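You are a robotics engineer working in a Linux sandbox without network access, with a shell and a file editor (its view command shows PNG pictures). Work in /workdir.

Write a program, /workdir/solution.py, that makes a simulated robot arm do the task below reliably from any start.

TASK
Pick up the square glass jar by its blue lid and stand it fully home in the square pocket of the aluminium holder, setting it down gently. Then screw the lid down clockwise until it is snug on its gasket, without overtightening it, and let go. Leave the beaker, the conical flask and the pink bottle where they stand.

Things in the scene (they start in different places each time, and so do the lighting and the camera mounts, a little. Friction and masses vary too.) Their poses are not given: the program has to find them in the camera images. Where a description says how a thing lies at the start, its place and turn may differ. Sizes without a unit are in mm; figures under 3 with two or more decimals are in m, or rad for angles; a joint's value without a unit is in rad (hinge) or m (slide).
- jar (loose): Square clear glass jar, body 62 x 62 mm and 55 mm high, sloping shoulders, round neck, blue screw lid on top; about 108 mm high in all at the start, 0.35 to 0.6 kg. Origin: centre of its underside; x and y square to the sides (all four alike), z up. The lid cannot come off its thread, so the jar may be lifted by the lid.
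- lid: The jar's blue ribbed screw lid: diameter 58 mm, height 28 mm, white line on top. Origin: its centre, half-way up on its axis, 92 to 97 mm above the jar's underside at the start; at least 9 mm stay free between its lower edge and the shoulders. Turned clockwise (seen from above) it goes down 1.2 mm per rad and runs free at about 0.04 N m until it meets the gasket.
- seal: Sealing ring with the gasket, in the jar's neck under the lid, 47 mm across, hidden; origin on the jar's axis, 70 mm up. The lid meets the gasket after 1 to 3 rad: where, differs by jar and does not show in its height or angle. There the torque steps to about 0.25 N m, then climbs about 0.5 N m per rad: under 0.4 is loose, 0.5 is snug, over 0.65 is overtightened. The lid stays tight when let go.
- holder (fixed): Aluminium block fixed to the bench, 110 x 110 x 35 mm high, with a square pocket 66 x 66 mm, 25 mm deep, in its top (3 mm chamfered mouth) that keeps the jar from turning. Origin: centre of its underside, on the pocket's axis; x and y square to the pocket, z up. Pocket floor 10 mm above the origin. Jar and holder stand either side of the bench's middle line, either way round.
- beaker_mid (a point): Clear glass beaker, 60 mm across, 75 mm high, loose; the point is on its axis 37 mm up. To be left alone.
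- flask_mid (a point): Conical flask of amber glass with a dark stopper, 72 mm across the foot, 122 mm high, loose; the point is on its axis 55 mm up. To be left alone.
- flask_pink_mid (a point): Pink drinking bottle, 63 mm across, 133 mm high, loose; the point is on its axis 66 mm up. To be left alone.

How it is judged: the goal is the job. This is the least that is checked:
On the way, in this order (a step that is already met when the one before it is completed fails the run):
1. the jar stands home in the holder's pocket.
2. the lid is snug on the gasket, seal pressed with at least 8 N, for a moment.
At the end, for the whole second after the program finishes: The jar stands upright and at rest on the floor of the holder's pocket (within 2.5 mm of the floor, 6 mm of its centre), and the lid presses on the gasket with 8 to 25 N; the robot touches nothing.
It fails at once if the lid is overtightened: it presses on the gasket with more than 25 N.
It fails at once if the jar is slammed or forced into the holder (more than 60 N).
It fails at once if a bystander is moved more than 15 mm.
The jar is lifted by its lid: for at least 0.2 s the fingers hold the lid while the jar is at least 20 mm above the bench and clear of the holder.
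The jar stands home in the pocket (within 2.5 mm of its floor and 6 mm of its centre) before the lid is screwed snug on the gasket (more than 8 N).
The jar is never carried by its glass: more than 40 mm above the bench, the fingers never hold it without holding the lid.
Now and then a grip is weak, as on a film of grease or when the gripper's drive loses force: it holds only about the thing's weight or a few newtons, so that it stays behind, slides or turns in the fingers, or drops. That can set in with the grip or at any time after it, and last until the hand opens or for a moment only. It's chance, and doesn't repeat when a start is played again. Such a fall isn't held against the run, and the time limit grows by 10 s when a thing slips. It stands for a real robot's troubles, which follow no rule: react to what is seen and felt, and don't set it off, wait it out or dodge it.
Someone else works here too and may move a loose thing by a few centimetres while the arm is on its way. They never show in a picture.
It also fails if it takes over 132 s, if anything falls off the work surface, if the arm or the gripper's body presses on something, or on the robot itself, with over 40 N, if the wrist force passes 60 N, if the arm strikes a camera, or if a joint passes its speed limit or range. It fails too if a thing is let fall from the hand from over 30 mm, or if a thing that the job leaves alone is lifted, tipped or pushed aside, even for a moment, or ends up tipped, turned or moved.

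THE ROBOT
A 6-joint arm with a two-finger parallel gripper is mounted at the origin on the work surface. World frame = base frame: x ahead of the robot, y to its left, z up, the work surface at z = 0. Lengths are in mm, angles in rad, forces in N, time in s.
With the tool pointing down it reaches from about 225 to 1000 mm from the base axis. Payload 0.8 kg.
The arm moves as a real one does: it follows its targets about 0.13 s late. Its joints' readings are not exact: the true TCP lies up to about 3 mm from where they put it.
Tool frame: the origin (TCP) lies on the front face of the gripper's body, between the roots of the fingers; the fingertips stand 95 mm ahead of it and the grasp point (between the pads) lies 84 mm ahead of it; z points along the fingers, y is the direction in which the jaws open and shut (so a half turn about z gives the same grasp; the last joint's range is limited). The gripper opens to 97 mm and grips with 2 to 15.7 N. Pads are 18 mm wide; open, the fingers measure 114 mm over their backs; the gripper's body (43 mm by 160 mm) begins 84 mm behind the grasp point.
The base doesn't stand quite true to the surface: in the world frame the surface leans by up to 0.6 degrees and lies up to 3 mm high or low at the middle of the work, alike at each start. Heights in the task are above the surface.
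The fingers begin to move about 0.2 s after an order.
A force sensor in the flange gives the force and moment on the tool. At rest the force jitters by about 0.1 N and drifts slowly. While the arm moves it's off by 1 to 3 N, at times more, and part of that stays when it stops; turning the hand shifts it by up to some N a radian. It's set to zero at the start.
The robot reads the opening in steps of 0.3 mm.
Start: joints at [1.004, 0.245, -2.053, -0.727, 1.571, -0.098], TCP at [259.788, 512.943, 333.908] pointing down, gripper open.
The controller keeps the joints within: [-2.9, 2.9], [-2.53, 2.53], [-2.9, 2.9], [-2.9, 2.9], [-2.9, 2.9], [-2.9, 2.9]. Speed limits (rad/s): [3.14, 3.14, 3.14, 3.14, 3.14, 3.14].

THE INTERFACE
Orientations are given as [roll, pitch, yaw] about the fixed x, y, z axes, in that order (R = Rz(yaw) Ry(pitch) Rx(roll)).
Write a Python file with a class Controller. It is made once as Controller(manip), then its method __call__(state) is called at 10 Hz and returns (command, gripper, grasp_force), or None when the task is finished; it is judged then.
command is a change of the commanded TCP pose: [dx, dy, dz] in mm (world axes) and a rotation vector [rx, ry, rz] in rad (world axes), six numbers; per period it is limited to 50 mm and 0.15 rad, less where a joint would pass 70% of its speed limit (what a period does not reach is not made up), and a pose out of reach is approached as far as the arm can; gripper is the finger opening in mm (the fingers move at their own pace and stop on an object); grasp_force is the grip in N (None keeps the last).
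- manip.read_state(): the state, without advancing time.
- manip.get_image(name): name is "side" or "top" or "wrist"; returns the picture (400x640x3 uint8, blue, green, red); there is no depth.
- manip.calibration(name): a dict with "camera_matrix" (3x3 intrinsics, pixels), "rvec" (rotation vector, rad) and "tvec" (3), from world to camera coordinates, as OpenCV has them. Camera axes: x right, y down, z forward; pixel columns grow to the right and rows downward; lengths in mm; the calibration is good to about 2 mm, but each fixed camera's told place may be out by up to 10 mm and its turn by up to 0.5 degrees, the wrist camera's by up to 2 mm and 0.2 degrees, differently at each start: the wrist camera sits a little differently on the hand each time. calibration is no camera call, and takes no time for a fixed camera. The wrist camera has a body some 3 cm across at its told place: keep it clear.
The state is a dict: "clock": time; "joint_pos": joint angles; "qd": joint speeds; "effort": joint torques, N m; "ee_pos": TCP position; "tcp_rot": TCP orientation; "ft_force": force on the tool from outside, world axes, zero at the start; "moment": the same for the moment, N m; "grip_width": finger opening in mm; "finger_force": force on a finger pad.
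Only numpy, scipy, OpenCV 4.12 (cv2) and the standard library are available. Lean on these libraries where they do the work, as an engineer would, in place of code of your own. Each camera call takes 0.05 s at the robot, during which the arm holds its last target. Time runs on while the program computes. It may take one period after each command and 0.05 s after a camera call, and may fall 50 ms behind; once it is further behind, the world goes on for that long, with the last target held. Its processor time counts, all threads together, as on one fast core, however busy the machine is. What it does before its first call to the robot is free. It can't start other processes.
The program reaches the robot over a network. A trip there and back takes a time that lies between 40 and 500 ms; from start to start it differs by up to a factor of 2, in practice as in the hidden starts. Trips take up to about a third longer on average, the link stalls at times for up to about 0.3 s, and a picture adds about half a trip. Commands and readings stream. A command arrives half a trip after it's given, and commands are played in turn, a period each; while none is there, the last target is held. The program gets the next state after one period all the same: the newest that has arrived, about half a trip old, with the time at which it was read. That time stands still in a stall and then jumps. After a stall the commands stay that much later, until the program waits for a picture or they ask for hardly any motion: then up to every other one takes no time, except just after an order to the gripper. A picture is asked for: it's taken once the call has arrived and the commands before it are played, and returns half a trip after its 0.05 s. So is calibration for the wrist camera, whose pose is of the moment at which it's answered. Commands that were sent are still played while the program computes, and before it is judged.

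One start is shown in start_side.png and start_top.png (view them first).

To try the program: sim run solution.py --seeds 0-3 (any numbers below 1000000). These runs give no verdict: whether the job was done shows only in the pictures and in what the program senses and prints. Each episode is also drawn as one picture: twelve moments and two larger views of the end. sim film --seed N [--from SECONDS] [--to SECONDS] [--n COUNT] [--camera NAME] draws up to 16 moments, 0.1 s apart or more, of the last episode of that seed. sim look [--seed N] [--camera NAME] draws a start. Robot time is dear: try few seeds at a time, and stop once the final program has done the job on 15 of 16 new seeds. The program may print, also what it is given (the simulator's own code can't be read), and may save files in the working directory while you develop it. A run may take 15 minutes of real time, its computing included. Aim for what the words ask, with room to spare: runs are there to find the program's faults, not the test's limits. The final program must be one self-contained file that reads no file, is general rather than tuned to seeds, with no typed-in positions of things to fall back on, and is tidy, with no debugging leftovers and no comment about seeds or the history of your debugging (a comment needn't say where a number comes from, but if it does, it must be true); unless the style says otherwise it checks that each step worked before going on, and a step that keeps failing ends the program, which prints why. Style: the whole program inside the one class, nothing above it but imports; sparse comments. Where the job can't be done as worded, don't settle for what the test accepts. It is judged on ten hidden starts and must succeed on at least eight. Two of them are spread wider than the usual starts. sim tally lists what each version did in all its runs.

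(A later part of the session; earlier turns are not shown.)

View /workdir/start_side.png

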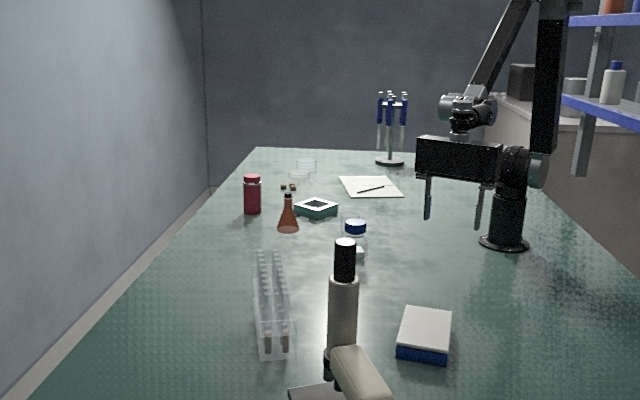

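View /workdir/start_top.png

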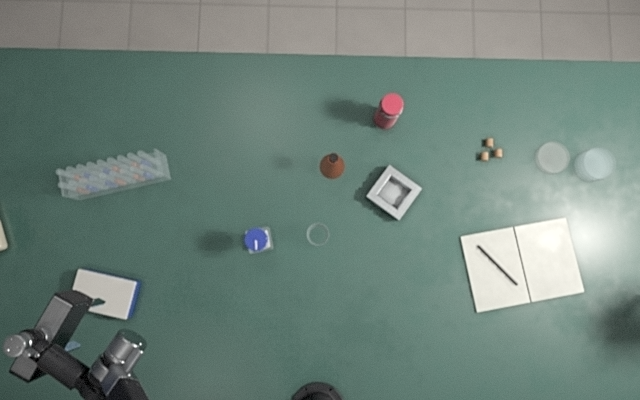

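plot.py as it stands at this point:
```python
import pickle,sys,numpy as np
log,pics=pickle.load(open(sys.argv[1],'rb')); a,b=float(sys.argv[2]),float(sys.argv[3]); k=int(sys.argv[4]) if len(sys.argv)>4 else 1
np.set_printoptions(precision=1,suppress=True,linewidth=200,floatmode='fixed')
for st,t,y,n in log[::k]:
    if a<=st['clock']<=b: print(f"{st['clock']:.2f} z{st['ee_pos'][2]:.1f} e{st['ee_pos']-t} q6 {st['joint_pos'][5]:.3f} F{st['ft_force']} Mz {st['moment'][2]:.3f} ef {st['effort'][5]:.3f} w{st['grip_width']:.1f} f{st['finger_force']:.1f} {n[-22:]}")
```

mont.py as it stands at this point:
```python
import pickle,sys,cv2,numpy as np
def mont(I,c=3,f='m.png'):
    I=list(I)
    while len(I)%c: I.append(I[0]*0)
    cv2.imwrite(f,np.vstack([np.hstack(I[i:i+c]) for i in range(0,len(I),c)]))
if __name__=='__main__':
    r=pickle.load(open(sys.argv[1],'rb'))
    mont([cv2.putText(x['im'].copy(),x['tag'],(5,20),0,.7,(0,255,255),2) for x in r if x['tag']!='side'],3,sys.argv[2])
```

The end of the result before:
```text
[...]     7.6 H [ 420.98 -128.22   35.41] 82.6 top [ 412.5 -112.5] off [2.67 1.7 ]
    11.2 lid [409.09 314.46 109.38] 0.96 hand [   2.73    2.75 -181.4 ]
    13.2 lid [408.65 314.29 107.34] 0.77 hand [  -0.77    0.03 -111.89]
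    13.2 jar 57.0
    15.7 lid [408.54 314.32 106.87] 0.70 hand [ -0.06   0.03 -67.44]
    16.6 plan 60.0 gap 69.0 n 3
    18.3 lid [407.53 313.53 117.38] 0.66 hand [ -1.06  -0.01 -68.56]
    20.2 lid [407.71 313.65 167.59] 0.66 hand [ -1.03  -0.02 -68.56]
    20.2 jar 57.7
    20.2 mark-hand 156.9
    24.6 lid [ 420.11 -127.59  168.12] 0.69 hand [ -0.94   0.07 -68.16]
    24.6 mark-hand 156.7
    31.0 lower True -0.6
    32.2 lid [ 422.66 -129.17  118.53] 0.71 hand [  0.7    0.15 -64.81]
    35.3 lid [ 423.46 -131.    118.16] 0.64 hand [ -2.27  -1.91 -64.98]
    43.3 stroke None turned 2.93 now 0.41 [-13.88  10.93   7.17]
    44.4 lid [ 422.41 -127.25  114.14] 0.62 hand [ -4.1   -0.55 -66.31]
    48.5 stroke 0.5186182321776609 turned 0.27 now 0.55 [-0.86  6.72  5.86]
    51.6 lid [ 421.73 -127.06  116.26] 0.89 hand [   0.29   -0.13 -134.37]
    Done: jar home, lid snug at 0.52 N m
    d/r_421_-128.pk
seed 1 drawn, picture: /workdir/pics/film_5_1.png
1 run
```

```bash
cd /workdir; python3 plot.py d/r_421_-128.pk 15.6 19; echo; python3 plot.py d/r_421_-128.pk 25.5 50
cat > pics.py <<'E'
import pickle,sys,cv2
from mont import mont
log,pics=pickle.load(open(sys.argv[1],'rb'))
a,b=(float(sys.argv[2]),float(sys.argv[3])) if len(sys.argv)>2 else (0,999)
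mont([cv2.putText(p[1].copy(),f"{p[3]['clock']:.1f}",(5,20),0,.7,(0,255,255),2) for p in pics if a<=p[3]['clock']<=b],3)
E
python3 pics.py d/r_421_-128.pk 1 60
```

View /workdir/m.png

```text
15.87 z174.3 e[0.2 0.3 0.8] q6 -0.109 F[-1.2 -0.8  0.1] Mz 0.002 ef 0.190 w86.1 f0.0 transfer/close
15.94 z174.3 e[0.1 0.3 0.8] q6 -0.109 F[-1.1 -0.6  0.4] Mz 0.000 ef 0.204 w86.1 f0.0 transfer/close
16.07 z174.3 e[0.2 0.3 0.8] q6 -0.109 F[-1.4 -0.4  0.2] Mz 0.003 ef 0.183 w86.1 f0.0 transfer/close
16.16 z174.3 e[0.2 0.3 0.8] q6 -0.109 F[-1.2 -0.6 -0.0] Mz 0.009 ef 0.198 w86.1 f0.0 transfer/close
16.27 z174.3 e[0.2 0.3 0.8] q6 -0.109 F[-1.2 -0.6  0.3] Mz -0.004 ef 0.217 w79.9 f0.0 transfer/close
16.36 z174.3 e[0.1 0.3 0.8] q6 -0.109 F[-1.3 -0.6  0.1] Mz 0.001 ef 0.174 w68.7 f0.0 transfer/close
16.48 z174.3 e[0.2 0.3 0.8] q6 -0.109 F[-1.4 -0.6  0.2] Mz -0.007 ef 0.146 w57.7 f15.7 transfer/close/wait
16.55 z174.3 e[0.2 0.3 0.8] q6 -0.109 F[-1.7 -0.2  0.1] Mz 0.004 ef 0.193 w57.7 f15.7 transfer/close/wait
16.61 z174.3 e[0.2 0.3 0.1] q6 -0.109 F[-1.5 -0.5  0.2] Mz -0.004 ef 0.171 w57.7 f15.7 transfer/move/follow
16.76 z174.3 e[ 0.2  0.3 -1.4] q6 -0.109 F[-1.3 -0.7  0.1] Mz 0.008 ef 0.180 w57.7 f15.7 transfer/move/follow
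16.88 z174.3 e[ 0.1  0.3 -3.7] q6 -0.109 F[-1.3 -0.9  0.0] Mz -0.004 ef 0.166 w57.7 f15.7 transfer/move/follow
16.94 z174.3 e[ 0.2  0.3 -6.7] q6 -0.109 F[-1.4 -0.6  0.4] Mz 0.006 ef 0.172 w57.7 f15.7 transfer/move/follow
17.07 z174.3 e[ 0.2  0.3 -8.9] q6 -0.109 F[-1.5 -0.7 -0.1] Mz -0.002 ef 0.153 w57.7 f15.7 transfer/move/follow
17.16 z174.3 e[  0.2   0.3 -10.4] q6 -0.109 F[-1.3 -0.6  0.5] Mz -0.002 ef 0.168 w57.7 f15.7 transfer/move/follow
17.24 z174.2 e[  0.1   0.3 -11.3] q6 -0.109 F[1.0 1.0 4.1] Mz -0.005 ef 0.138 w57.7 f15.7 transfer/move/follow
17.38 z175.0 e[ -1.3  -0.6 -10.5] q6 -0.109 F[-1.1 -0.6 -6.3] Mz 0.000 ef 0.143 w57.7 f15.7 fer/move/follow/settle
17.45 z177.3 e[-1.4 -0.6 -8.2] q6 -0.109 F[-1.0  0.1 -5.3] Mz 0.013 ef 0.204 w57.7 f15.7 fer/move/follow/settle
17.52 z179.6 e[-1.4 -0.6 -5.9] q6 -0.109 F[-0.9 -0.5 -5.8] Mz -0.002 ef 0.147 w57.7 f15.7 fer/move/follow/settle
17.68 z183.5 e[-1.6 -0.8 -1.9] q6 -0.109 F[-1.7 -0.5 -5.8] Mz 0.018 ef 0.118 w57.7 f15.7 fer/move/follow/settle
17.77 z184.6 e[-1.7 -0.8 -0.9] q6 -0.109 F[-1.3  0.0 -5.7] Mz 0.011 ef 0.139 w57.7 f15.7 fer/move/follow/settle
17.88 z184.8 e[-1.7 -0.8 -2.3] q6 -0.109 F[-1.4 -0.3 -5.8] Mz 0.003 ef 0.129 w57.7 f15.7 transfer/move/follow
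18.42 z186.0 e[-0.0  0.2 -4.5] q6 -0.109 F[-1.7 -0.8 -5.4] Mz -0.003 ef 0.152 w57.7 f15.7 transfer/move/follow
18.52 z186.0 e[ 0.0  0.2 -9.4] q6 -0.109 F[-1.4 -0.8 -5.3] Mz -0.005 ef 0.121 w57.7 f15.7 transfer/move/follow
18.58 z186.0 e[  0.0   0.3 -16.1] q6 -0.109 F[-1.4 -0.9 -5.3] Mz -0.007 ef 0.129 w57.7 f15.7 transfer/move/follow
18.72 z187.1 e[ -0.1   0.2 -23.4] q6 -0.109 F[-1.2 -0.8 -5.7] Mz -0.005 ef 0.136 w57.7 f15.7 transfer/move/follow
18.81 z188.9 e[ -0.1   0.2 -29.9] q6 -0.109 F[-1.1 -0.6 -6.2] Mz 0.004 ef 0.128 w57.7 f15.7 transfer/move/follow
18.88 z191.5 e[  0.1   0.3 -34.0] q6 -0.109 F[-1.2 -0.8 -5.8] Mz 0.003 ef 0.105 w57.7 f15.7 transfer/move/follow

25.50 z226.9 e[ 2.2 -0.8  6.6] q6 0.056 F[-4.6  0.7 -5.5] Mz -0.038 ef -0.224 w57.7 f15.7 ert/move/follow/settle
25.64 z222.6 e[ 0.9 -0.2  2.3] q6 0.055 F[-4.3  0.6 -5.2] Mz -0.041 ef -0.237 w57.7 f15.7 ert/move/follow/settle
25.71 z221.7 e[ 0.7 -0.1  1.4] q6 0.054 F[-3.7  1.2 -5.2] Mz -0.029 ef -0.219 w57.7 f15.7 ert/move/follow/settle
25.85 z221.2 e[ 0.5 -0.0  0.9] q6 0.054 F[-3.8  1.3 -5.0] Mz -0.039 ef -0.213 w57.7 f15.7 nsert/lower/lower/tare
25.93 z221.2 e[ 0.4 -0.0  0.9] q6 0.054 F[-3.7  1.3 -4.9] Mz -0.042 ef -0.199 w57.7 f15.7 nsert/lower/lower/tare
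26.03 z221.1 e[0.3 0.0 0.8] q6 0.054 F[-4.3  0.9 -4.6] Mz -0.029 ef -0.260 w57.7 f15.7 nsert/lower/lower/tare
26.13 z221.1 e[0.2 0.1 0.8] q6 0.054 F[-4.3  0.9 -5.3] Mz -0.034 ef -0.233 w57.7 f15.7 nsert/lower/lower/tare
26.23 z221.1 e[0.2 0.1 2.6] q6 0.054 F[-4.3  0.9 -5.0] Mz -0.025 ef -0.181 w57.7 f15.7 fer/insert/lower/lower
26.29 z221.1 e[0.1 0.1 4.4] q6 0.054 F[-4.1  0.9 -5.0] Mz -0.029 ef -0.233 w57.7 f15.7 fer/insert/lower/lower
26.42 z221.0 e[0.1 0.1 5.2] q6 0.054 F[-4.4  0.7 -5.1] Mz -0.038 ef -0.225 w57.7 f15.7 fer/insert/lower/lower
26.54 z221.1 e[0.2 0.1 6.0] q6 0.054 F[-4.2  1.0 -5.3] Mz -0.028 ef -0.217 w57.7 f15.7 fer/insert/lower/lower
26.62 z221.1 e[0.2 0.1 6.8] q6 0.054 F[-4.5  1.0 -4.8] Mz -0.046 ef -0.242 w57.7 f15.7 fer/insert/lower/lower
26.73 z220.2 e[0.3 0.0 6.7] q6 0.054 F[-4.4  0.7 -4.9] Mz -0.043 ef -0.238 w57.7 f15.7 fer/insert/lower/lower
26.80 z218.7 e[0.2 0.1 6.0] q6 0.054 F[-4.8  0.3 -4.6] Mz -0.043 ef -0.212 w57.7 f15.7 fer/insert/lower/lower
26.94 z216.6 e[0.1 0.1 4.7] q6 0.054 F[-4.8  0.9 -5.4] Mz -0.045 ef -0.228 w57.7 f15.7 fer/insert/lower/lower
27.01 z216.1 e[0.1 0.1 5.0] q6 0.054 F[-4.7  1.1 -5.1] Mz -0.049 ef -0.220 w57.7 f15.7 fer/insert/lower/lower
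27.15 z215.2 e[0.1 0.1 4.9] q6 0.054 F[-4.7  0.3 -5.1] Mz -0.044 ef -0.217 w57.7 f15.7 fer/insert/lower/lower
27.23 z214.6 e[0.2 0.1 5.1] q6 0.054 F[-4.3  0.4 -5.1] Mz -0.047 ef -0.220 w57.7 f15.7 fer/insert/lower/lower
27.35 z213.7 e[0.1 0.1 5.0] q6 0.054 F[-4.8  0.7 -4.5] Mz -0.052 ef -0.230 w57.7 f15.7 fer/insert/lower/lower
27.44 z213.0 e[0.1 0.1 5.1] q6 0.054 F[-4.9  1.3 -5.0] Mz -0.042 ef -0.272 w57.7 f15.7 fer/insert/lower/lower
27.54 z212.2 e[0.1 0.1 5.1] q6 0.054 F[-4.2  1.0 -5.1] Mz -0.044 ef -0.252 w57.7 f15.7 fer/insert/lower/lower
27.61 z211.6 e[0.1 0.1 5.3] q6 0.054 F[-4.5  0.9 -4.9] Mz -0.050 ef -0.217 w57.7 f15.7 fer/insert/lower/lower
27.74 z210.6 e[0.2 0.1 5.1] q6 0.054 F[-4.9  0.8 -4.3] Mz -0.049 ef -0.269 w57.7 f15.7 fer/insert/lower/lower
27.83 z209.8 e[0.1 0.1 5.1] q6 0.054 F[-4.4  1.1 -4.8] Mz -0.037 ef -0.231 w57.7 f15.7 fer/insert/lower/lower
27.94 z209.0 e[0.1 0.1 6.1] q6 0.054 F[-4.5  1.5 -4.9] Mz -0.038 ef -0.246 w57.7 f15.7 fer/insert/lower/lower
28.03 z208.2 e[0.1 0.1 7.1] q6 0.054 F[-4.3  1.0 -4.7] Mz -0.043 ef -0.228 w57.7 f15.7 fer/insert/lower/lower
28.10 z207.7 e[0.1 0.1 8.4] q6 0.054 F[-4.1  1.0 -4.6] Mz -0.040 ef -0.223 w57.7 f15.7 fer/insert/lower/lower
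28.18 z207.0 e[0.1 0.1 9.5] q6 0.054 F[-4.2  0.9 -5.0] Mz -0.026 ef -0.259 w57.7 f15.7 fer/insert/lower/lower
28.27 z206.3 e[ 0.1  0.1 10.6] q6 0.054 F[-4.3  0.4 -5.0] Mz -0.040 ef -0.209 w57.7 f15.7 fer/insert/lower/lower
28.43 z204.5 e[ 0.2  0.1 10.6] q6 0.054 F[-4.9  0.3 -5.2] Mz -0.051 ef -0.211 w57.7 f15.7 fer/insert/lower/lower
28.52 z202.9 e[ 0.2  0.1 10.8] q6 0.054 F[-4.6  0.9 -4.8] Mz -0.057 ef -0.208 w57.7 f15.7 fer/insert/lower/lower
28.63 z200.8 e[0.1 0.1 9.2] q6 0.054 F[-4.8  0.8 -5.1] Mz -0.047 ef -0.245 w57.7 f15.7 fer/insert/lower/lower
28.74 z198.9 e[0.2 0.1 7.8] q6 0.054 F[-4.7  1.2 -5.1] Mz -0.045 ef -0.268 w57.7 f15.7 fer/insert/lower/lower
28.83 z197.2 e[0.2 0.1 6.6] q6 0.054 F[-4.6  1.1 -5.2] Mz -0.038 ef -0.215 w57.7 f15.7 fer/insert/lower/lower
28.93 z195.4 e[0.1 0.1 5.3] q6 0.054 F[-4.4  1.1 -5.1] Mz -0.043 ef -0.280 w57.7 f15.7 fer/insert/lower/lower
29.02 z193.8 e[0.1 0.1 4.2] q6 0.054 F[-4.2  1.5 -4.8] Mz -0.043 ef -0.261 w57.7 f15.7 fer/insert/lower/lower
29.11 z192.7 e[0.1 0.1 3.6] q6 0.054 F[-4.2  1.4 -5.3] Mz -0.032 ef -0.255 w57.7 f15.7 fer/insert/lower/lower
29.21 z192.1 e[0.1 0.1 3.5] q6 0.054 F[-4.2  1.3 -5.1] Mz -0.038 ef -0.219 w57.7 f15.7 fer/insert/lower/lower
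29.29 z191.8 e[0.2 0.1 3.7] q6 0.053 F[-4.8  1.0 -5.0] Mz -0.031 ef -0.235 w57.7 f15.7 fer/insert/lower/lower
29.42 z191.3 e[0.2 0.1 3.7] q6 0.054 F[-4.7  1.3 -5.0] Mz -0.028 ef -0.220 w57.7 f15.7 fer/insert/lower/lower
29.51 z190.8 e[0.2 0.1 3.7] q6 0.054 F[-4.4  1.3 -4.7] Mz -0.035 ef -0.242 w57.7 f15.7 fer/insert/lower/lower
29.62 z190.2 e[0.1 0.1 3.6] q6 0.054 F[-4.6  0.9 -4.9] Mz -0.036 ef -0.228 w57.7 f15.7 fer/insert/lower/lower
29.74 z189.6 e[0.1 0.1 3.5] q6 0.054 F[-4.7  1.0 -5.0] Mz -0.043 ef -0.246 w57.7 f15.7 fer/insert/lower/lower
29.82 z189.1 e[0.1 0.1 3.5] q6 0.054 F[-4.5  0.6 -5.0] Mz -0.041 ef -0.266 w57.7 f15.7 fer/insert/lower/lower
29.93 z188.6 e[0.1 0.1 3.6] q6 0.054 F[-4.8  0.8 -4.8] Mz -0.053 ef -0.266 w57.7 f15.7 fer/insert/lower/lower
30.02 z188.1 e[0.1 0.1 3.6] q6 0.054 F[-4.9  0.5 -4.8] Mz -0.047 ef -0.260 w57.7 f15.7 fer/insert/lower/lower
30.12 z187.7 e[0.1 0.1 3.6] q6 0.054 F[-5.0  0.8 -4.8] Mz -0.035 ef -0.264 w57.7 f15.7 fer/insert/lower/lower
30.20 z187.3 e[0.1 0.1 3.7] q6 0.054 F[-4.9  0.9 -5.2] Mz -0.036 ef -0.237 w57.7 f15.7 fer/insert/lower/lower
30.33 z186.6 e[0.1 0.1 3.5] q6 0.054 F[-5.1  1.0 -4.9] Mz -0.040 ef -0.273 w57.7 f15.7 fer/insert/lower/lower
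30.44 z186.3 e[0.3 0.0 3.7] q6 0.054 F[-4.5  1.8 -2.2] Mz -0.041 ef -0.239 w57.7 f15.7 fer/insert/lower/lower
30.54 z186.1 e[ 0.5 -0.0  3.5] q6 0.054 F[-5.6  3.0  1.5] Mz -0.034 ef -0.247 w57.7 f15.7 ert/lower/lower/settle
30.64 z186.0 e[ 0.7 -0.0  3.4] q6 0.054 F[-7.2  4.1  5.7] Mz -0.029 ef -0.247 w57.7 f15.7 ert/lower/lower/settle
30.70 z185.9 e[ 0.9 -0.1  3.4] q6 0.054 F[-7.5  5.3  8.0] Mz -0.023 ef -0.222 w57.7 f15.7 ert/lower/lower/settle
30.83 z185.9 e[ 1.2 -0.2  3.3] q6 0.053 F[-9.7  5.0 12.9] Mz 0.017 ef -0.192 w57.7 f15.7 ert/lower/lower/settle
30.93 z185.8 e[ 1.2 -0.2  3.2] q6 0.053 F[-11.1   5.1  16.9] Mz 0.002 ef -0.189 w57.7 f15.7 ert/lower/lower/settle
31.02 z185.7 e[ 1.1 -0.2  3.1] q6 0.053 F[-11.6   5.3  17.6] Mz 0.015 ef -0.219 w57.7 f15.7 transfer/release
31.14 z185.7 e[ 1.1 -0.2  3.1] q6 0.053 F[-11.6   5.1  17.0] Mz 0.005 ef -0.184 w57.7 f15.7 transfer/release
31.21 z185.7 e[ 1.1 -0.2  3.1] q6 0.053 F[-11.3   5.3  17.2] Mz 0.002 ef -0.184 w57.7 f15.7 transfer/release
31.34 z185.7 e[ 1.1 -0.2  3.1] q6 0.053 F[-11.5   5.1  17.4] Mz 0.009 ef -0.214 w57.7 f15.7 transfer/release
31.44 z185.7 e[ 1.1 -0.2  3.1] q6 0.053 F[-11.2   5.0  17.1] Mz 0.003 ef -0.154 w57.7 f15.7 transfer/release
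31.53 z185.4 e[ 1.0 -0.2  2.8] q6 0.053 F[-4.5  1.2 -0.3] Mz -0.043 ef -0.170 w58.9 f0.0 transfer/release
31.64 z184.4 e[ 0.9 -0.2  1.8] q6 0.053 F[-4.8  1.4  0.3] Mz -0.040 ef -0.201 w71.3 f0.0 transfer/release
31.73 z184.0 e[ 0.9 -0.1  1.4] q6 0.053 F[-5.2  0.8  0.5] Mz -0.047 ef -0.158 w82.3 f0.0 screw/move/follow
32.28 z183.2 e[-0.0  0.3  0.6] q6 0.053 F[-4.6  1.1  0.2] Mz -0.040 ef 0.052 w86.1 f0.0 screw/move/follow
32.39 z183.1 e[-0.1  0.3  0.5] q6 0.053 F[-4.6  1.0  0.4] Mz -0.038 ef 0.015 w86.1 f0.0 screw/move/follow
32.50 z183.1 e[-0.1  0.2  0.6] q6 0.053 F[-4.8  0.9  0.3] Mz -0.047 ef 0.049 w86.1 f0.0 screw/move/follow
32.59 z183.1 e[-0.0  0.5  0.5] q6 0.046 F[-5.0  0.7 -0.2] Mz -0.043 ef -0.215 w86.1 f0.0 screw/move/follow
32.69 z183.1 e[0.0 0.6 0.6] q6 0.024 F[-5.0  0.4  0.5] Mz -0.047 ef -0.237 w86.1 f0.0 screw/move/follow
32.79 z183.1 e[-0.0  0.6  0.5] q6 -0.021 F[-4.7  1.0  0.2] Mz -0.034 ef -0.262 w86.1 f0.0 screw/move/follow
32.89 z183.2 e[0.0 0.6 0.6] q6 -0.091 F[-4.1  0.7  0.8] Mz -0.037 ef -0.260 w86.1 f0.0 screw/move/follow
33.00 z183.2 e[0.0 0.6 0.6] q6 -0.195 F[-4.8  0.4  0.7] Mz -0.032 ef -0.256 w86.1 f0.0 screw/move/follow
33.07 z183.1 e[-0.0  0.6  0.5] q6 -0.271 F[-4.1  0.4  0.6] Mz -0.026 ef -0.279 w86.1 f0.0 screw/move/follow
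33.21 z183.1 e[-0.0  0.6  0.6] q6 -0.440 F[-3.2 -0.5  0.4] Mz -0.022 ef -0.280 w86.1 f0.0 screw/move/follow
33.28 z183.1 e[0.0 0.6 0.6] q6 -0.527 F[-2.2 -0.9  0.7] Mz -0.019 ef -0.269 w86.1 f0.0 screw/move/follow
33.39 z183.1 e[0.0 0.6 0.5] q6 -0.655 F[-2.4 -0.9 -0.4] Mz -0.019 ef -0.291 w86.1 f0.0 screw/move/follow
33.51 z183.1 e[0.0 0.6 0.6] q6 -0.796 F[-2.2 -0.6  0.6] Mz 0.005 ef -0.269 w86.1 f0.0 screw/move/follow
33.60 z183.1 e[-0.0  0.6  0.5] q6 -0.908 F[-2.2 -0.4 -0.1] Mz -0.007 ef -0.252 w86.1 f0.0 screw/move/follow
33.71 z183.1 e[0.0 0.6 0.5] q6 -1.040 F[-0.7  0.6  0.2] Mz -0.001 ef -0.247 w86.1 f0.0 screw/move/follow
33.80 z183.1 e[-0.0  0.6  0.5] q6 -1.152 F[-0.9 -0.5  0.2] Mz 0.010 ef -0.292 w86.1 f0.0 screw/move/follow
33.89 z183.1 e[0.0 0.6 0.5] q6 -1.264 F[-0.5 -0.8  0.4] Mz 0.000 ef -0.262 w86.1 f0.0 screw/move/follow
34.00 z183.1 e[-0.0  0.6  0.6] q6 -1.396 F[ 0.2 -1.1  0.5] Mz -0.006 ef -0.262 w86.1 f0.0 screw/move/follow
34.09 z183.2 e[0.0 0.6 0.6] q6 -1.508 F[-0.1 -0.1  0.5] Mz -0.006 ef -0.261 w86.1 f0.0 screw/move/follow
34.18 z183.1 e[0.0 0.6 0.5] q6 -1.616 F[0.3 0.1 0.1] Mz -0.002 ef -0.239 w86.1 f0.0 rew/move/follow/settle
34.31 z183.2 e[0.0 0.6 0.6] q6 -1.741 F[0.2 0.1 0.2] Mz -0.002 ef -0.275 w86.1 f0.0 rew/move/follow/settle
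34.38 z183.2 e[0.0 0.6 0.6] q6 -1.798 F[0.3 0.5 0.2] Mz 0.004 ef -0.225 w86.1 f0.0 rew/move/follow/settle
34.51 z183.1 e[0.0 0.6 0.6] q6 -1.864 F[1.3 1.0 0.3] Mz -0.011 ef -0.227 w86.1 f0.0 rew/move/follow/settle
34.59 z183.2 e[0.0 0.6 0.6] q6 -1.887 F[1.1 0.9 0.7] Mz -0.009 ef -0.235 w86.1 f0.0 rew/move/follow/settle
34.71 z183.1 e[-0.0  0.6  0.5] q6 -1.897 F[0.7 0.6 0.5] Mz -0.015 ef -0.218 w86.1 f0.0 rew/move/follow/settle
34.80 z183.1 e[-0.4  1.2  0.0] q6 -1.899 F[1.3 0.7 0.3] Mz -0.016 ef -0.204 w86.1 f0.0 tre_on_lid/move/follow
35.33 z183.1 e[-1.3  2.4 -1.0] q6 -1.899 F[1.0 0.8 0.5] Mz -0.011 ef -0.221 w86.1 f0.0 tre_on_lid/move/follow
35.45 z183.1 e[-1.7  3.0 -1.5] q6 -1.899 F[1.1 1.1 0.5] Mz -0.009 ef -0.204 w86.1 f0.0 tre_on_lid/move/follow
35.52 z183.1 e[-1.7  3.0 -1.5] q6 -1.899 F[1.3 1.1 0.4] Mz -0.007 ef -0.241 w86.1 f0.0 lid/move/follow/settle
35.67 z182.8 e[-1.9  3.1 -1.8] q6 -1.900 F[1.5 1.3 0.9] Mz -0.011 ef -0.201 w86.1 f0.0 lid/move/follow/settle
35.77 z182.3 e[-2.3  3.3 -2.3] q6 -1.901 F[1.2 1.1 0.8] Mz 0.000 ef -0.180 w86.1 f0.0 lid/move/follow/settle
35.85 z181.9 e[-2.5  3.4 -2.7] q6 -1.902 F[1.1 1.6 0.1] Mz -0.019 ef -0.206 w86.1 f0.0 lid/move/follow/settle
35.98 z182.5 e[-1.1  2.7 -2.1] q6 -1.903 F[1.0 1.4 0.4] Mz -0.016 ef -0.239 w86.1 f0.0 lid/move/follow/settle
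36.00 z182.6 e[-0.9  2.5 -2.0] q6 -1.903 F[0.7 1.1 0.4] Mz 0.000 ef -0.254 w86.1 f0.0 lid/move/follow/settle
36.15 z183.9 e[-0.3  1.3 -0.7] q6 -1.903 F[ 0.5  1.2 -0.4] Mz 0.000 ef -0.260 w86.1 f0.0 lid/move/follow/settle
36.27 z184.7 e[-0.1  0.7  0.1] q6 -1.903 F[ 0.4  1.5 -0.0] Mz 0.006 ef -0.224 w86.1 f0.0 screw/tare
36.33 z184.9 e[-0.0  0.6  0.3] q6 -1.903 F[0.5 1.1 0.1] Mz -0.005 ef -0.230 w86.1 f0.0 screw/tare
36.44 z185.2 e[0.0 0.3 0.6] q6 -1.903 F[ 0.3  1.2 -0.0] Mz -0.005 ef -0.207 w86.1 f0.0 screw/tare
36.54 z185.3 e[0.1 0.3 0.7] q6 -1.903 F[0.4 1.5 0.1] Mz -0.002 ef -0.247 w86.1 f0.0 screw/tare
36.67 z185.4 e[0.1 0.2 0.8] q6 -1.903 F[ 0.7  1.3 -0.1] Mz -0.001 ef -0.189 w86.1 f0.0 screw/close
36.77 z185.4 e[0.1 0.2 0.8] q6 -1.903 F[ 1.1  1.2 -0.2] Mz -0.001 ef -0.250 w86.1 f0.0 screw/close
36.86 z185.4 e[0.1 0.2 0.8] q6 -1.903 F[ 0.9  1.1 -0.4] Mz 0.001 ef -0.222 w86.1 f0.0 screw/close
36.96 z185.4 e[0.2 0.2 0.8] q6 -1.903 F[0.9 1.4 0.1] Mz -0.008 ef -0.222 w86.1 f0.0 screw/close
37.05 z185.4 e[0.2 0.2 0.8] q6 -1.903 F[ 0.9  1.2 -0.1] Mz -0.003 ef -0.239 w86.1 f0.0 screw/close
37.16 z185.4 e[0.2 0.2 0.8] q6 -1.903 F[0.4 1.3 0.2] Mz -0.013 ef -0.218 w83.5 f0.0 screw/close
37.22 z185.4 e[0.2 0.2 0.8] q6 -1.903 F[ 0.9  1.1 -0.5] Mz -0.005 ef -0.241 w77.0 f0.0 screw/close
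37.37 z185.4 e[0.1 0.2 0.8] q6 -1.903 F[0.1 1.6 0.3] Mz 0.006 ef -0.202 w57.7 f15.7 screw/close/wait
37.47 z185.4 e[0.1 0.2 0.8] q6 -1.903 F[0.0 1.0 0.4] Mz -0.003 ef -0.255 w57.7 f15.7 screw/close/wait
37.57 z185.4 e[0.1 0.2 0.8] q6 -1.903 F[0.4 1.1 0.0] Mz -0.004 ef -0.207 w57.7 f15.7 screw/stroke/stroke
37.65 z185.4 e[0.1 0.2 0.9] q6 -1.903 F[0.4 1.0 0.2] Mz 0.001 ef -0.234 w57.7 f15.7 screw/stroke/stroke
37.77 z185.4 e[0.1 0.2 1.0] q6 -1.903 F[0.2 0.7 0.1] Mz -0.004 ef -0.224 w57.7 f15.7 screw/stroke/stroke
37.85 z185.4 e[0.1 0.2 1.0] q6 -1.903 F[0.3 1.2 0.3] Mz -0.000 ef -0.218 w57.7 f15.7 screw/stroke/stroke
37.97 z185.4 e[0.1 0.2 1.1] q6 -1.884 F[-0.2  1.1 -0.1] Mz 0.049 ef 0.297 w57.7 f15.7 screw/stroke/stroke
38.07 z185.3 e[0.1 0.2 1.2] q6 -1.835 F[-1.0  1.4 -1.0] Mz 0.047 ef 0.292 w57.7 f15.7 screw/stroke/stroke
38.17 z185.3 e[0.0 0.2 1.2] q6 -1.773 F[-1.5  1.0 -0.5] Mz 0.061 ef 0.323 w57.7 f15.7 screw/stroke/stroke
38.26 z185.2 e[0.0 0.2 1.3] q6 -1.723 F[-0.3  1.0 -2.0] Mz 0.058 ef 0.309 w57.7 f15.7 screw/stroke/stroke
38.36 z185.2 e[-0.0  0.3  1.4] q6 -1.663 F[-0.6  0.5 -1.8] Mz 0.047 ef 0.281 w57.7 f15.7 screw/stroke/stroke
38.47 z185.2 e[-0.0  0.3  1.5] q6 -1.598 F[-1.5  1.3 -3.0] Mz 0.063 ef 0.321 w57.7 f15.7 screw/stroke/stroke
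38.57 z185.2 e[-0.0  0.3  1.6] q6 -1.538 F[-0.7  0.8 -3.9] Mz 0.067 ef 0.334 w57.7 f15.7 screw/stroke/stroke
38.66 z185.2 e[-0.0  0.3  1.8] q6 -1.483 F[-1.2  1.1 -3.7] Mz 0.056 ef 0.308 w57.7 f15.7 screw/stroke/stroke
38.77 z185.2 e[-0.0  0.3  1.9] q6 -1.419 F[-1.3  1.0 -3.8] Mz 0.069 ef 0.327 w57.7 f15.7 screw/stroke/stroke
38.86 z185.2 e[-0.0  0.3  2.1] q6 -1.363 F[-1.6  0.4 -5.1] Mz 0.072 ef 0.335 w57.7 f15.7 screw/stroke/stroke
38.92 z185.2 e[-0.0  0.3  2.2] q6 -1.328 F[-1.8  0.6 -4.9] Mz 0.069 ef 0.264 w57.7 f15.7 screw/stroke/stroke
38.92 z185.2 e[-0.0  0.3  2.4] q6 -1.328 F[-1.8  0.6 -4.9] Mz 0.069 ef 0.264 w57.7 f15.7 screw/stroke/stroke
38.92 z185.2 e[-0.0  0.3  2.6] q6 -1.328 F[-1.8  0.6 -4.9] Mz 0.069 ef 0.264 w57.7 f15.7 screw/stroke/stroke
39.25 z185.1 e[-0.1  0.3  2.7] q6 -1.144 F[-2.2  0.7 -5.4] Mz 0.060 ef 0.316 w57.7 f15.7 screw/stroke/stroke
39.35 z185.2 e[-0.0  0.3  3.0] q6 -1.126 F[-2.6  0.6 -5.8] Mz 0.063 ef 0.279 w57.7 f15.7 screw/stroke/stroke
39.46 z185.3 e[0.1 0.2 3.3] q6 -1.085 F[-3.0  1.1 -5.8] Mz 0.067 ef 0.316 w57.7 f15.7 screw/stroke/stroke
39.53 z185.3 e[0.1 0.3 3.5] q6 -1.045 F[-3.0  0.6 -5.5] Mz 0.077 ef 0.323 w57.7 f15.7 screw/stroke/stroke
39.64 z185.4 e[0.1 0.2 3.8] q6 -0.981 F[-3.1  0.7 -5.6] Mz 0.073 ef 0.317 w57.7 f15.7 screw/stroke/stroke
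39.77 z185.5 e[0.2 0.2 4.1] q6 -0.902 F[-4.0  1.2 -5.4] Mz 0.071 ef 0.325 w57.7 f15.7 screw/stroke/stroke
39.84 z185.6 e[0.2 0.2 4.3] q6 -0.862 F[-4.5  1.2 -6.1] Mz 0.053 ef 0.289 w57.7 f15.7 screw/stroke/stroke
39.96 z185.3 e[0.3 0.2 4.2] q6 -0.792 F[-4.7  0.7 -4.9] Mz 0.071 ef 0.317 w57.7 f15.7 screw/stroke/stroke
40.07 z185.2 e[0.4 0.2 4.2] q6 -0.727 F[-5.8  1.7 -2.9] Mz 0.052 ef 0.335 w57.7 f15.7 screw/stroke/stroke
40.16 z185.1 e[0.4 0.2 4.2] q6 -0.672 F[-6.5  3.5 -1.1] Mz 0.054 ef 0.338 w57.7 f15.7 screw/stroke/stroke
40.27 z185.0 e[0.5 0.2 4.2] q6 -0.607 F[-7.2  3.6 -0.9] Mz 0.059 ef 0.305 w57.7 f15.7 screw/stroke/stroke
40.36 z185.0 e[0.6 0.2 4.3] q6 -0.552 F[-8.4  3.6  0.9] Mz 0.045 ef 0.330 w57.7 f15.7 screw/stroke/stroke
40.47 z184.9 e[0.7 0.2 4.3] q6 -0.487 F[-8.7  4.7  2.1] Mz 0.050 ef 0.324 w57.7 f15.7 screw/stroke/stroke
40.55 z184.9 e[0.8 0.2 4.3] q6 -0.437 F[-9.3  5.0  2.9] Mz 0.047 ef 0.326 w57.7 f15.7 screw/stroke/stroke
40.66 z184.8 e[0.9 0.2 4.3] q6 -0.372 F[-9.7  5.2  3.0] Mz 0.056 ef 0.318 w57.7 f15.7 screw/stroke/stroke
40.76 z184.8 e[0.9 0.2 4.3] q6 -0.312 F[-10.0   6.5   4.0] Mz 0.055 ef 0.333 w57.7 f15.7 screw/stroke/stroke
40.86 z184.7 e[1.0 0.2 4.3] q6 -0.252 F[-10.5   6.6   4.9] Mz 0.046 ef 0.337 w57.7 f15.7 screw/stroke/stroke
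40.95 z184.7 e[1.1 0.1 4.4] q6 -0.197 F[-10.9   5.8   5.5] Mz 0.044 ef 0.318 w57.7 f15.7 screw/stroke/stroke
41.08 z184.7 e[1.2 0.1 4.4] q6 -0.122 F[-9.8  6.4  3.7] Mz 0.036 ef 0.304 w57.7 f15.7 screw/stroke/stroke
41.16 z184.6 e[1.3 0.1 4.4] q6 -0.072 F[-9.4  6.3  3.8] Mz 0.029 ef 0.296 w57.7 f15.7 screw/stroke/stroke
41.27 z184.6 e[1.3 0.1 4.5] q6 -0.007 F[-9.9  6.9  4.2] Mz 0.029 ef 0.309 w57.7 f15.7 screw/stroke/stroke
41.37 z184.6 e[1.4 0.0 4.5] q6 0.053 F[-10.1   6.1   4.7] Mz 0.021 ef 0.312 w57.7 f15.7 screw/stroke/stroke
41.42 z184.5 e[ 1.4 -0.0  4.5] q6 0.083 F[-10.8   6.4   4.4] Mz 0.018 ef 0.318 w57.7 f15.7 screw/stroke/stroke
41.50 z184.5 e[ 1.4 -0.0  4.6] q6 0.133 F[-9.7  6.5  4.0] Mz 0.028 ef 0.302 w57.7 f15.7 screw/stroke/stroke
41.67 z184.5 e[ 1.5 -0.1  4.6] q6 0.238 F[-10.5   6.7   3.5] Mz 0.004 ef 0.306 w57.7 f15.7 screw/stroke/stroke
41.74 z184.4 e[ 1.5 -0.1  4.6] q6 0.278 F[-10.2   6.3   4.1] Mz 0.010 ef 0.320 w57.7 f15.7 screw/stroke/stroke
41.85 z184.4 e[ 1.5 -0.1  4.7] q6 0.343 F[-10.7   7.0   3.5] Mz 0.001 ef 0.301 w57.7 f15.7 screw/stroke/stroke
41.95 z184.3 e[ 1.6 -0.1  4.7] q6 0.403 F[-10.8   7.2   4.0] Mz -0.001 ef 0.302 w57.7 f15.7 screw/stroke/stroke
42.07 z184.3 e[ 1.6 -0.1  4.7] q6 0.473 F[-11.0   6.9   3.7] Mz -0.008 ef 0.302 w57.7 f15.7 screw/stroke/stroke
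42.17 z184.2 e[ 1.7 -0.2  4.7] q6 0.533 F[-11.3   7.2   4.1] Mz -0.007 ef 0.332 w57.7 f15.7 screw/stroke/stroke
42.27 z184.1 e[ 1.7 -0.2  4.6] q6 0.591 F[-12.1   8.4   5.2] Mz 0.263 ef 0.619 w57.7 f15.7 screw/stroke/stroke
42.36 z184.1 e[ 1.8 -0.2  4.7] q6 0.645 F[-11.8   9.0   5.4] Mz 0.283 ef 0.628 w57.7 f15.7 screw/stroke/stroke
42.43 z184.1 e[ 1.8 -0.2  4.6] q6 0.690 F[-12.5   9.2   5.7] Mz 0.285 ef 0.628 w57.7 f15.7 w/stroke/stroke/settle
42.57 z184.0 e[ 1.8 -0.2  4.6] q6 0.770 F[-12.8  10.8   6.5] Mz 0.334 ef 0.688 w57.7 f15.7 w/stroke/stroke/settle
42.67 z184.0 e[ 1.8 -0.2  4.6] q6 0.835 F[-13.2  10.7   6.5] Mz 0.356 ef 0.705 w57.7 f15.7 w/stroke/stroke/settle
42.76 z184.0 e[ 1.9 -0.2  4.6] q6 0.885 F[-13.1  10.6   7.1] Mz 0.371 ef 0.711 w57.7 f15.7 w/stroke/stroke/settle
42.85 z184.0 e[ 1.9 -0.2  4.6] q6 0.939 F[-13.8  11.0   7.2] Mz 0.376 ef 0.713 w57.7 f15.7 w/stroke/stroke/settle
42.94 z183.9 e[ 1.9 -0.1  4.5] q6 0.992 F[-13.3  12.0   7.2] Mz 0.412 ef 0.759 w57.7 f15.7 w/stroke/stroke/settle
43.06 z183.9 e[ 1.9 -0.1  4.5] q6 1.023 F[-13.7  11.8   7.2] Mz 0.400 ef 0.757 w57.7 f15.7 w/stroke/stroke/settle
43.17 z183.9 e[ 1.9 -0.1  4.5] q6 1.030 F[-13.8  12.3   7.4] Mz 0.415 ef 0.732 w57.7 f15.7 w/stroke/stroke/settle
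43.26 z183.9 e[ 1.9 -0.1  4.5] q6 1.031 F[-13.4  12.2   7.2] Mz 0.404 ef 0.767 w57.7 f15.7 screw/release
43.36 z183.9 e[ 1.9 -0.1  4.5] q6 1.031 F[-13.5  12.4   6.9] Mz 0.411 ef 0.748 w57.7 f15.7 screw/release
43.48 z183.9 e[ 1.9 -0.1  4.5] q6 1.031 F[-13.5  12.2   7.4] Mz 0.395 ef 0.753 w57.7 f15.7 screw/release
43.56 z183.9 e[ 1.9 -0.1  4.5] q6 1.031 F[-13.6  12.1   7.2] Mz 0.408 ef 0.725 w57.7 f15.7 screw/release
43.67 z183.9 e[ 1.9 -0.1  4.5] q6 1.031 F[-13.6  12.4   7.1] Mz 0.405 ef 0.757 w57.7 f15.7 screw/release
43.76 z184.3 e[ 2.2 -0.7  4.9] q6 1.036 F[-7.5  3.4 -2.4] Mz -0.087 ef 0.169 w61.9 f0.1 screw/release
43.82 z184.3 e[ 2.4 -0.7  4.9] q6 1.036 F[-5.0  4.7 -0.1] Mz -0.090 ef 0.182 w69.0 f0.0 screw/release
43.95 z182.9 e[ 2.5 -1.6  3.3] q6 1.036 F[-4.9  3.7  0.3] Mz -0.098 ef 0.252 w84.1 f0.0 tre_on_lid/move/follow
44.48 z180.4 e[ 1.2 -2.9  0.4] q6 1.037 F[-4.9  4.3  0.2] Mz -0.094 ef 0.232 w86.1 f0.0 tre_on_lid/move/follow
44.59 z180.3 e[ 1.3 -3.9  0.2] q6 1.037 F[-4.6  4.0  0.2] Mz -0.088 ef 0.227 w86.1 f0.0 tre_on_lid/move/follow
44.69 z180.2 e[ 1.2 -3.9  0.1] q6 1.037 F[-4.8  4.1 -0.2] Mz -0.093 ef 0.237 w86.1 f0.0 lid/move/follow/settle
44.80 z180.0 e[ 0.8 -3.7 -0.1] q6 1.038 F[-4.7  3.9  0.4] Mz -0.086 ef 0.274 w86.1 f0.0 lid/move/follow/settle
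44.88 z179.8 e[ 0.3 -3.4 -0.3] q6 1.040 F[-4.7  3.4  0.1] Mz -0.082 ef 0.214 w86.1 f0.0 lid/move/follow/settle
44.95 z179.5 e[-0.4 -2.9 -0.6] q6 1.042 F[-4.7  3.5  0.3] Mz -0.085 ef 0.243 w86.1 f0.0 lid/move/follow/settle
45.03 z179.2 e[-0.6 -1.8 -0.9] q6 1.044 F[-4.8  3.7  0.1] Mz -0.092 ef 0.211 w86.1 f0.0 lid/move/follow/settle
45.20 z179.2 e[-0.4 -0.6 -0.9] q6 1.044 F[-5.1  3.9  0.5] Mz -0.099 ef 0.229 w86.1 f0.0 lid/move/follow/settle
45.30 z179.2 e[-0.2 -0.1 -0.9] q6 1.045 F[-4.8  3.8  0.5] Mz -0.095 ef 0.214 w86.1 f0.0 screw/tare
45.40 z179.4 e[-0.1  0.1 -0.7] q6 1.045 F[-4.8  3.4  0.4] Mz -0.091 ef 0.237 w86.1 f0.0 screw/tare
45.49 z180.0 e[ 0.0  0.2 -0.1] q6 1.045 F[-4.7  3.8  0.3] Mz -0.092 ef 0.241 w86.1 f0.0 screw/tare
45.58 z180.4 e[0.1 0.3 0.3] q6 1.045 F[-5.1  3.5 -0.0] Mz -0.084 ef 0.236 w86.1 f0.0 screw/tare
45.68 z180.7 e[0.2 0.3 0.6] q6 1.045 F[-5.0  3.5  0.1] Mz -0.097 ef 0.242 w86.1 f0.0 screw/close
45.77 z180.8 e[0.2 0.3 0.7] q6 1.045 F[-5.1  3.8  0.0] Mz -0.094 ef 0.240 w86.1 f0.0 screw/close
45.90 z180.9 e[0.2 0.3 0.8] q6 1.045 F[-5.0  3.7  0.0] Mz -0.095 ef 0.239 w86.1 f0.0 screw/close
45.98 z180.9 e[0.2 0.3 0.8] q6 1.045 F[-5.3  3.7 -0.3] Mz -0.095 ef 0.215 w86.1 f0.0 screw/close
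46.08 z180.9 e[0.2 0.3 0.8] q6 1.045 F[-5.6  3.7 -0.1] Mz -0.095 ef 0.208 w86.1 f0.0 screw/close
46.18 z180.9 e[0.2 0.3 0.8] q6 1.045 F[-5.2  3.4 -0.1] Mz -0.093 ef 0.224 w86.1 f0.0 screw/close
46.27 z180.9 e[0.2 0.3 0.8] q6 1.045 F[-5.5  3.4 -0.0] Mz -0.102 ef 0.219 w79.0 f0.0 screw/close
46.38 z180.9 e[0.2 0.3 0.8] q6 1.045 F[-5.2  3.5 -0.2] Mz -0.105 ef 0.213 w65.1 f0.0 screw/close
46.49 z180.9 e[0.1 0.3 0.8] q6 1.045 F[-5.2  3.9  0.3] Mz -0.093 ef 0.198 w57.7 f15.7 screw/close/wait
46.60 z180.9 e[0.1 0.3 0.8] q6 1.045 F[-4.7  3.7  0.1] Mz -0.096 ef 0.180 w57.7 f15.7 screw/close/wait
46.71 z180.9 e[0.1 0.3 0.9] q6 1.045 F[-4.9  3.5  0.1] Mz -0.089 ef 0.200 w57.7 f15.7 screw/stroke/stroke
46.80 z180.9 e[0.1 0.3 0.9] q6 1.045 F[-4.8  3.6  0.2] Mz -0.090 ef 0.194 w57.7 f15.7 screw/stroke/stroke
46.89 z180.9 e[0.1 0.3 0.9] q6 1.045 F[-4.8  3.6  0.2] Mz -0.087 ef 0.215 w57.7 f15.7 screw/stroke/stroke
47.00 z180.9 e[0.1 0.3 1.0] q6 1.045 F[-4.8  3.8  0.3] Mz -0.105 ef 0.203 w57.7 f15.7 screw/stroke/stroke
47.11 z180.9 e[0.1 0.3 1.0] q6 1.050 F[-4.6  3.9  0.2] Mz -0.052 ef 0.285 w57.7 f15.7 screw/stroke/stroke
47.19 z180.9 e[0.1 0.3 1.0] q6 1.065 F[-4.4  3.9 -0.6] Mz -0.046 ef 0.258 w57.7 f15.7 screw/stroke/stroke
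47.30 z180.9 e[0.2 0.4 1.1] q6 1.089 F[-4.0  6.0  0.3] Mz 0.072 ef 0.399 w57.7 f15.7 screw/stroke/stroke
47.39 z181.0 e[0.3 0.7 1.1] q6 1.112 F[-3.4  6.7  1.7] Mz 0.115 ef 0.481 w57.7 f15.7 screw/stroke/stroke
47.50 z181.0 e[0.3 0.9 1.1] q6 1.138 F[-4.8  8.5  4.9] Mz 0.255 ef 0.596 w57.7 f15.7 screw/stroke/stroke
47.58 z180.9 e[0.3 1.0 1.1] q6 1.158 F[-7.3  9.7  6.7] Mz 0.406 ef 0.767 w57.7 f15.7 screw/stroke/stroke
47.70 z180.9 e[0.4 1.0 1.0] q6 1.187 F[-7.4 10.8  7.4] Mz 0.418 ef 0.731 w57.7 f15.7 screw/stroke/stroke
47.76 z180.9 e[0.4 0.9 1.0] q6 1.202 F[-7.6 11.0  7.8] Mz 0.436 ef 0.759 w57.7 f15.7 screw/stroke/stroke
47.89 z180.9 e[0.4 1.0 1.0] q6 1.235 F[-6.8 11.3  7.6] Mz 0.428 ef 0.778 w57.7 f15.7 w/stroke/stroke/settle
47.97 z180.9 e[0.4 1.0 1.0] q6 1.254 F[-6.8 10.8  6.8] Mz 0.436 ef 0.784 w57.7 f15.7 w/stroke/stroke/settle
48.11 z181.0 e[0.5 1.0 1.0] q6 1.286 F[-6.2 10.3  6.4] Mz 0.443 ef 0.787 w57.7 f15.7 w/stroke/stroke/settle
48.20 z180.9 e[0.5 1.0 1.0] q6 1.300 F[-5.3 10.0  6.1] Mz 0.466 ef 0.802 w57.7 f15.7 w/stroke/stroke/settle
48.29 z181.0 e[0.5 1.0 1.0] q6 1.311 F[-5.6 10.2  6.3] Mz 0.460 ef 0.811 w57.7 f15.7 w/stroke/stroke/settle
48.38 z181.0 e[0.5 1.0 1.0] q6 1.315 F[-5.8 10.1  6.3] Mz 0.466 ef 0.813 w57.7 f15.7 w/stroke/stroke/settle
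48.49 z181.0 e[0.5 1.0 1.0] q6 1.316 F[-5.8 10.3  6.1] Mz 0.457 ef 0.781 w57.7 f15.7 screw/release
48.60 z181.0 e[0.5 1.0 1.0] q6 1.316 F[-5.5  9.9  6.3] Mz 0.456 ef 0.814 w57.7 f15.7 screw/release
48.69 z181.0 e[0.5 1.0 1.0] q6 1.316 F[-5.6 10.2  6.1] Mz 0.457 ef 0.797 w57.7 f15.7 screw/release
48.78 z181.0 e[0.5 1.1 1.0] q6 1.316 F[-5.6 10.1  5.9] Mz 0.458 ef 0.803 w57.7 f15.7 screw/release
48.90 z181.0 e[0.5 1.0 1.0] q6 1.316 F[-5.6 10.2  6.4] Mz 0.460 ef 0.763 w57.7 f15.7 screw/release
48.98 z181.0 e[0.5 1.0 1.0] q6 1.316 F[-5.4 10.1  6.1] Mz 0.461 ef 0.780 w57.7 f15.7 screw/release
49.10 z180.9 e[0.4 0.7 1.0] q6 1.321 F[-4.4  4.4  0.7] Mz -0.107 ef 0.257 w66.9 f0.0 screw/release
49.20 z180.9 e[0.3 0.7 1.0] q6 1.321 F[-4.6  4.5  0.3] Mz -0.097 ef 0.232 w80.8 f0.0 screw/release
49.23 z180.9 e[ 0.3  0.7 -0.8] q6 1.321 F[-4.5  4.9  0.4] Mz -0.114 ef 0.221 w83.5 f0.0 move/follow
49.40 z180.9 e[ 0.3  0.7 -4.3] q6 1.321 F[-4.2  4.7  0.2] Mz -0.101 ef 0.236 w85.8 f0.0 move/follow
49.50 z180.9 e[ 0.3  0.7 -9.5] q6 1.321 F[-4.4  4.8  0.3] Mz -0.103 ef 0.246 w86.1 f0.0 move/follow
49.58 z180.9 e[  0.3   0.7 -16.5] q6 1.321 F[-4.4  4.8  0.1] Mz -0.102 ef 0.234 w86.1 f0.0 move/follow
49.69 z180.9 e[  0.3   0.7 -25.3] q6 1.321 F[-4.3  4.9  0.1] Mz -0.094 ef 0.183 w86.1 f0.0 move/follow
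49.77 z181.2 e[  0.1   0.8 -33.7] q6 1.321 F[-3.8  4.4  0.2] Mz -0.097 ef 0.063 w86.1 f0.0 move/follow
49.90 z184.4 e[ -0.8   1.2 -39.3] q6 1.321 F[-4.6  4.7  0.4] Mz -0.103 ef -0.072 w86.1 f0.0 move/follow
50.00 z189.0 e[ -1.9   1.7 -43.5] q6 1.321 F[-4.3  5.3 -0.3] Mz -0.115 ef -0.223 w86.1 f0.0 move/follow
```

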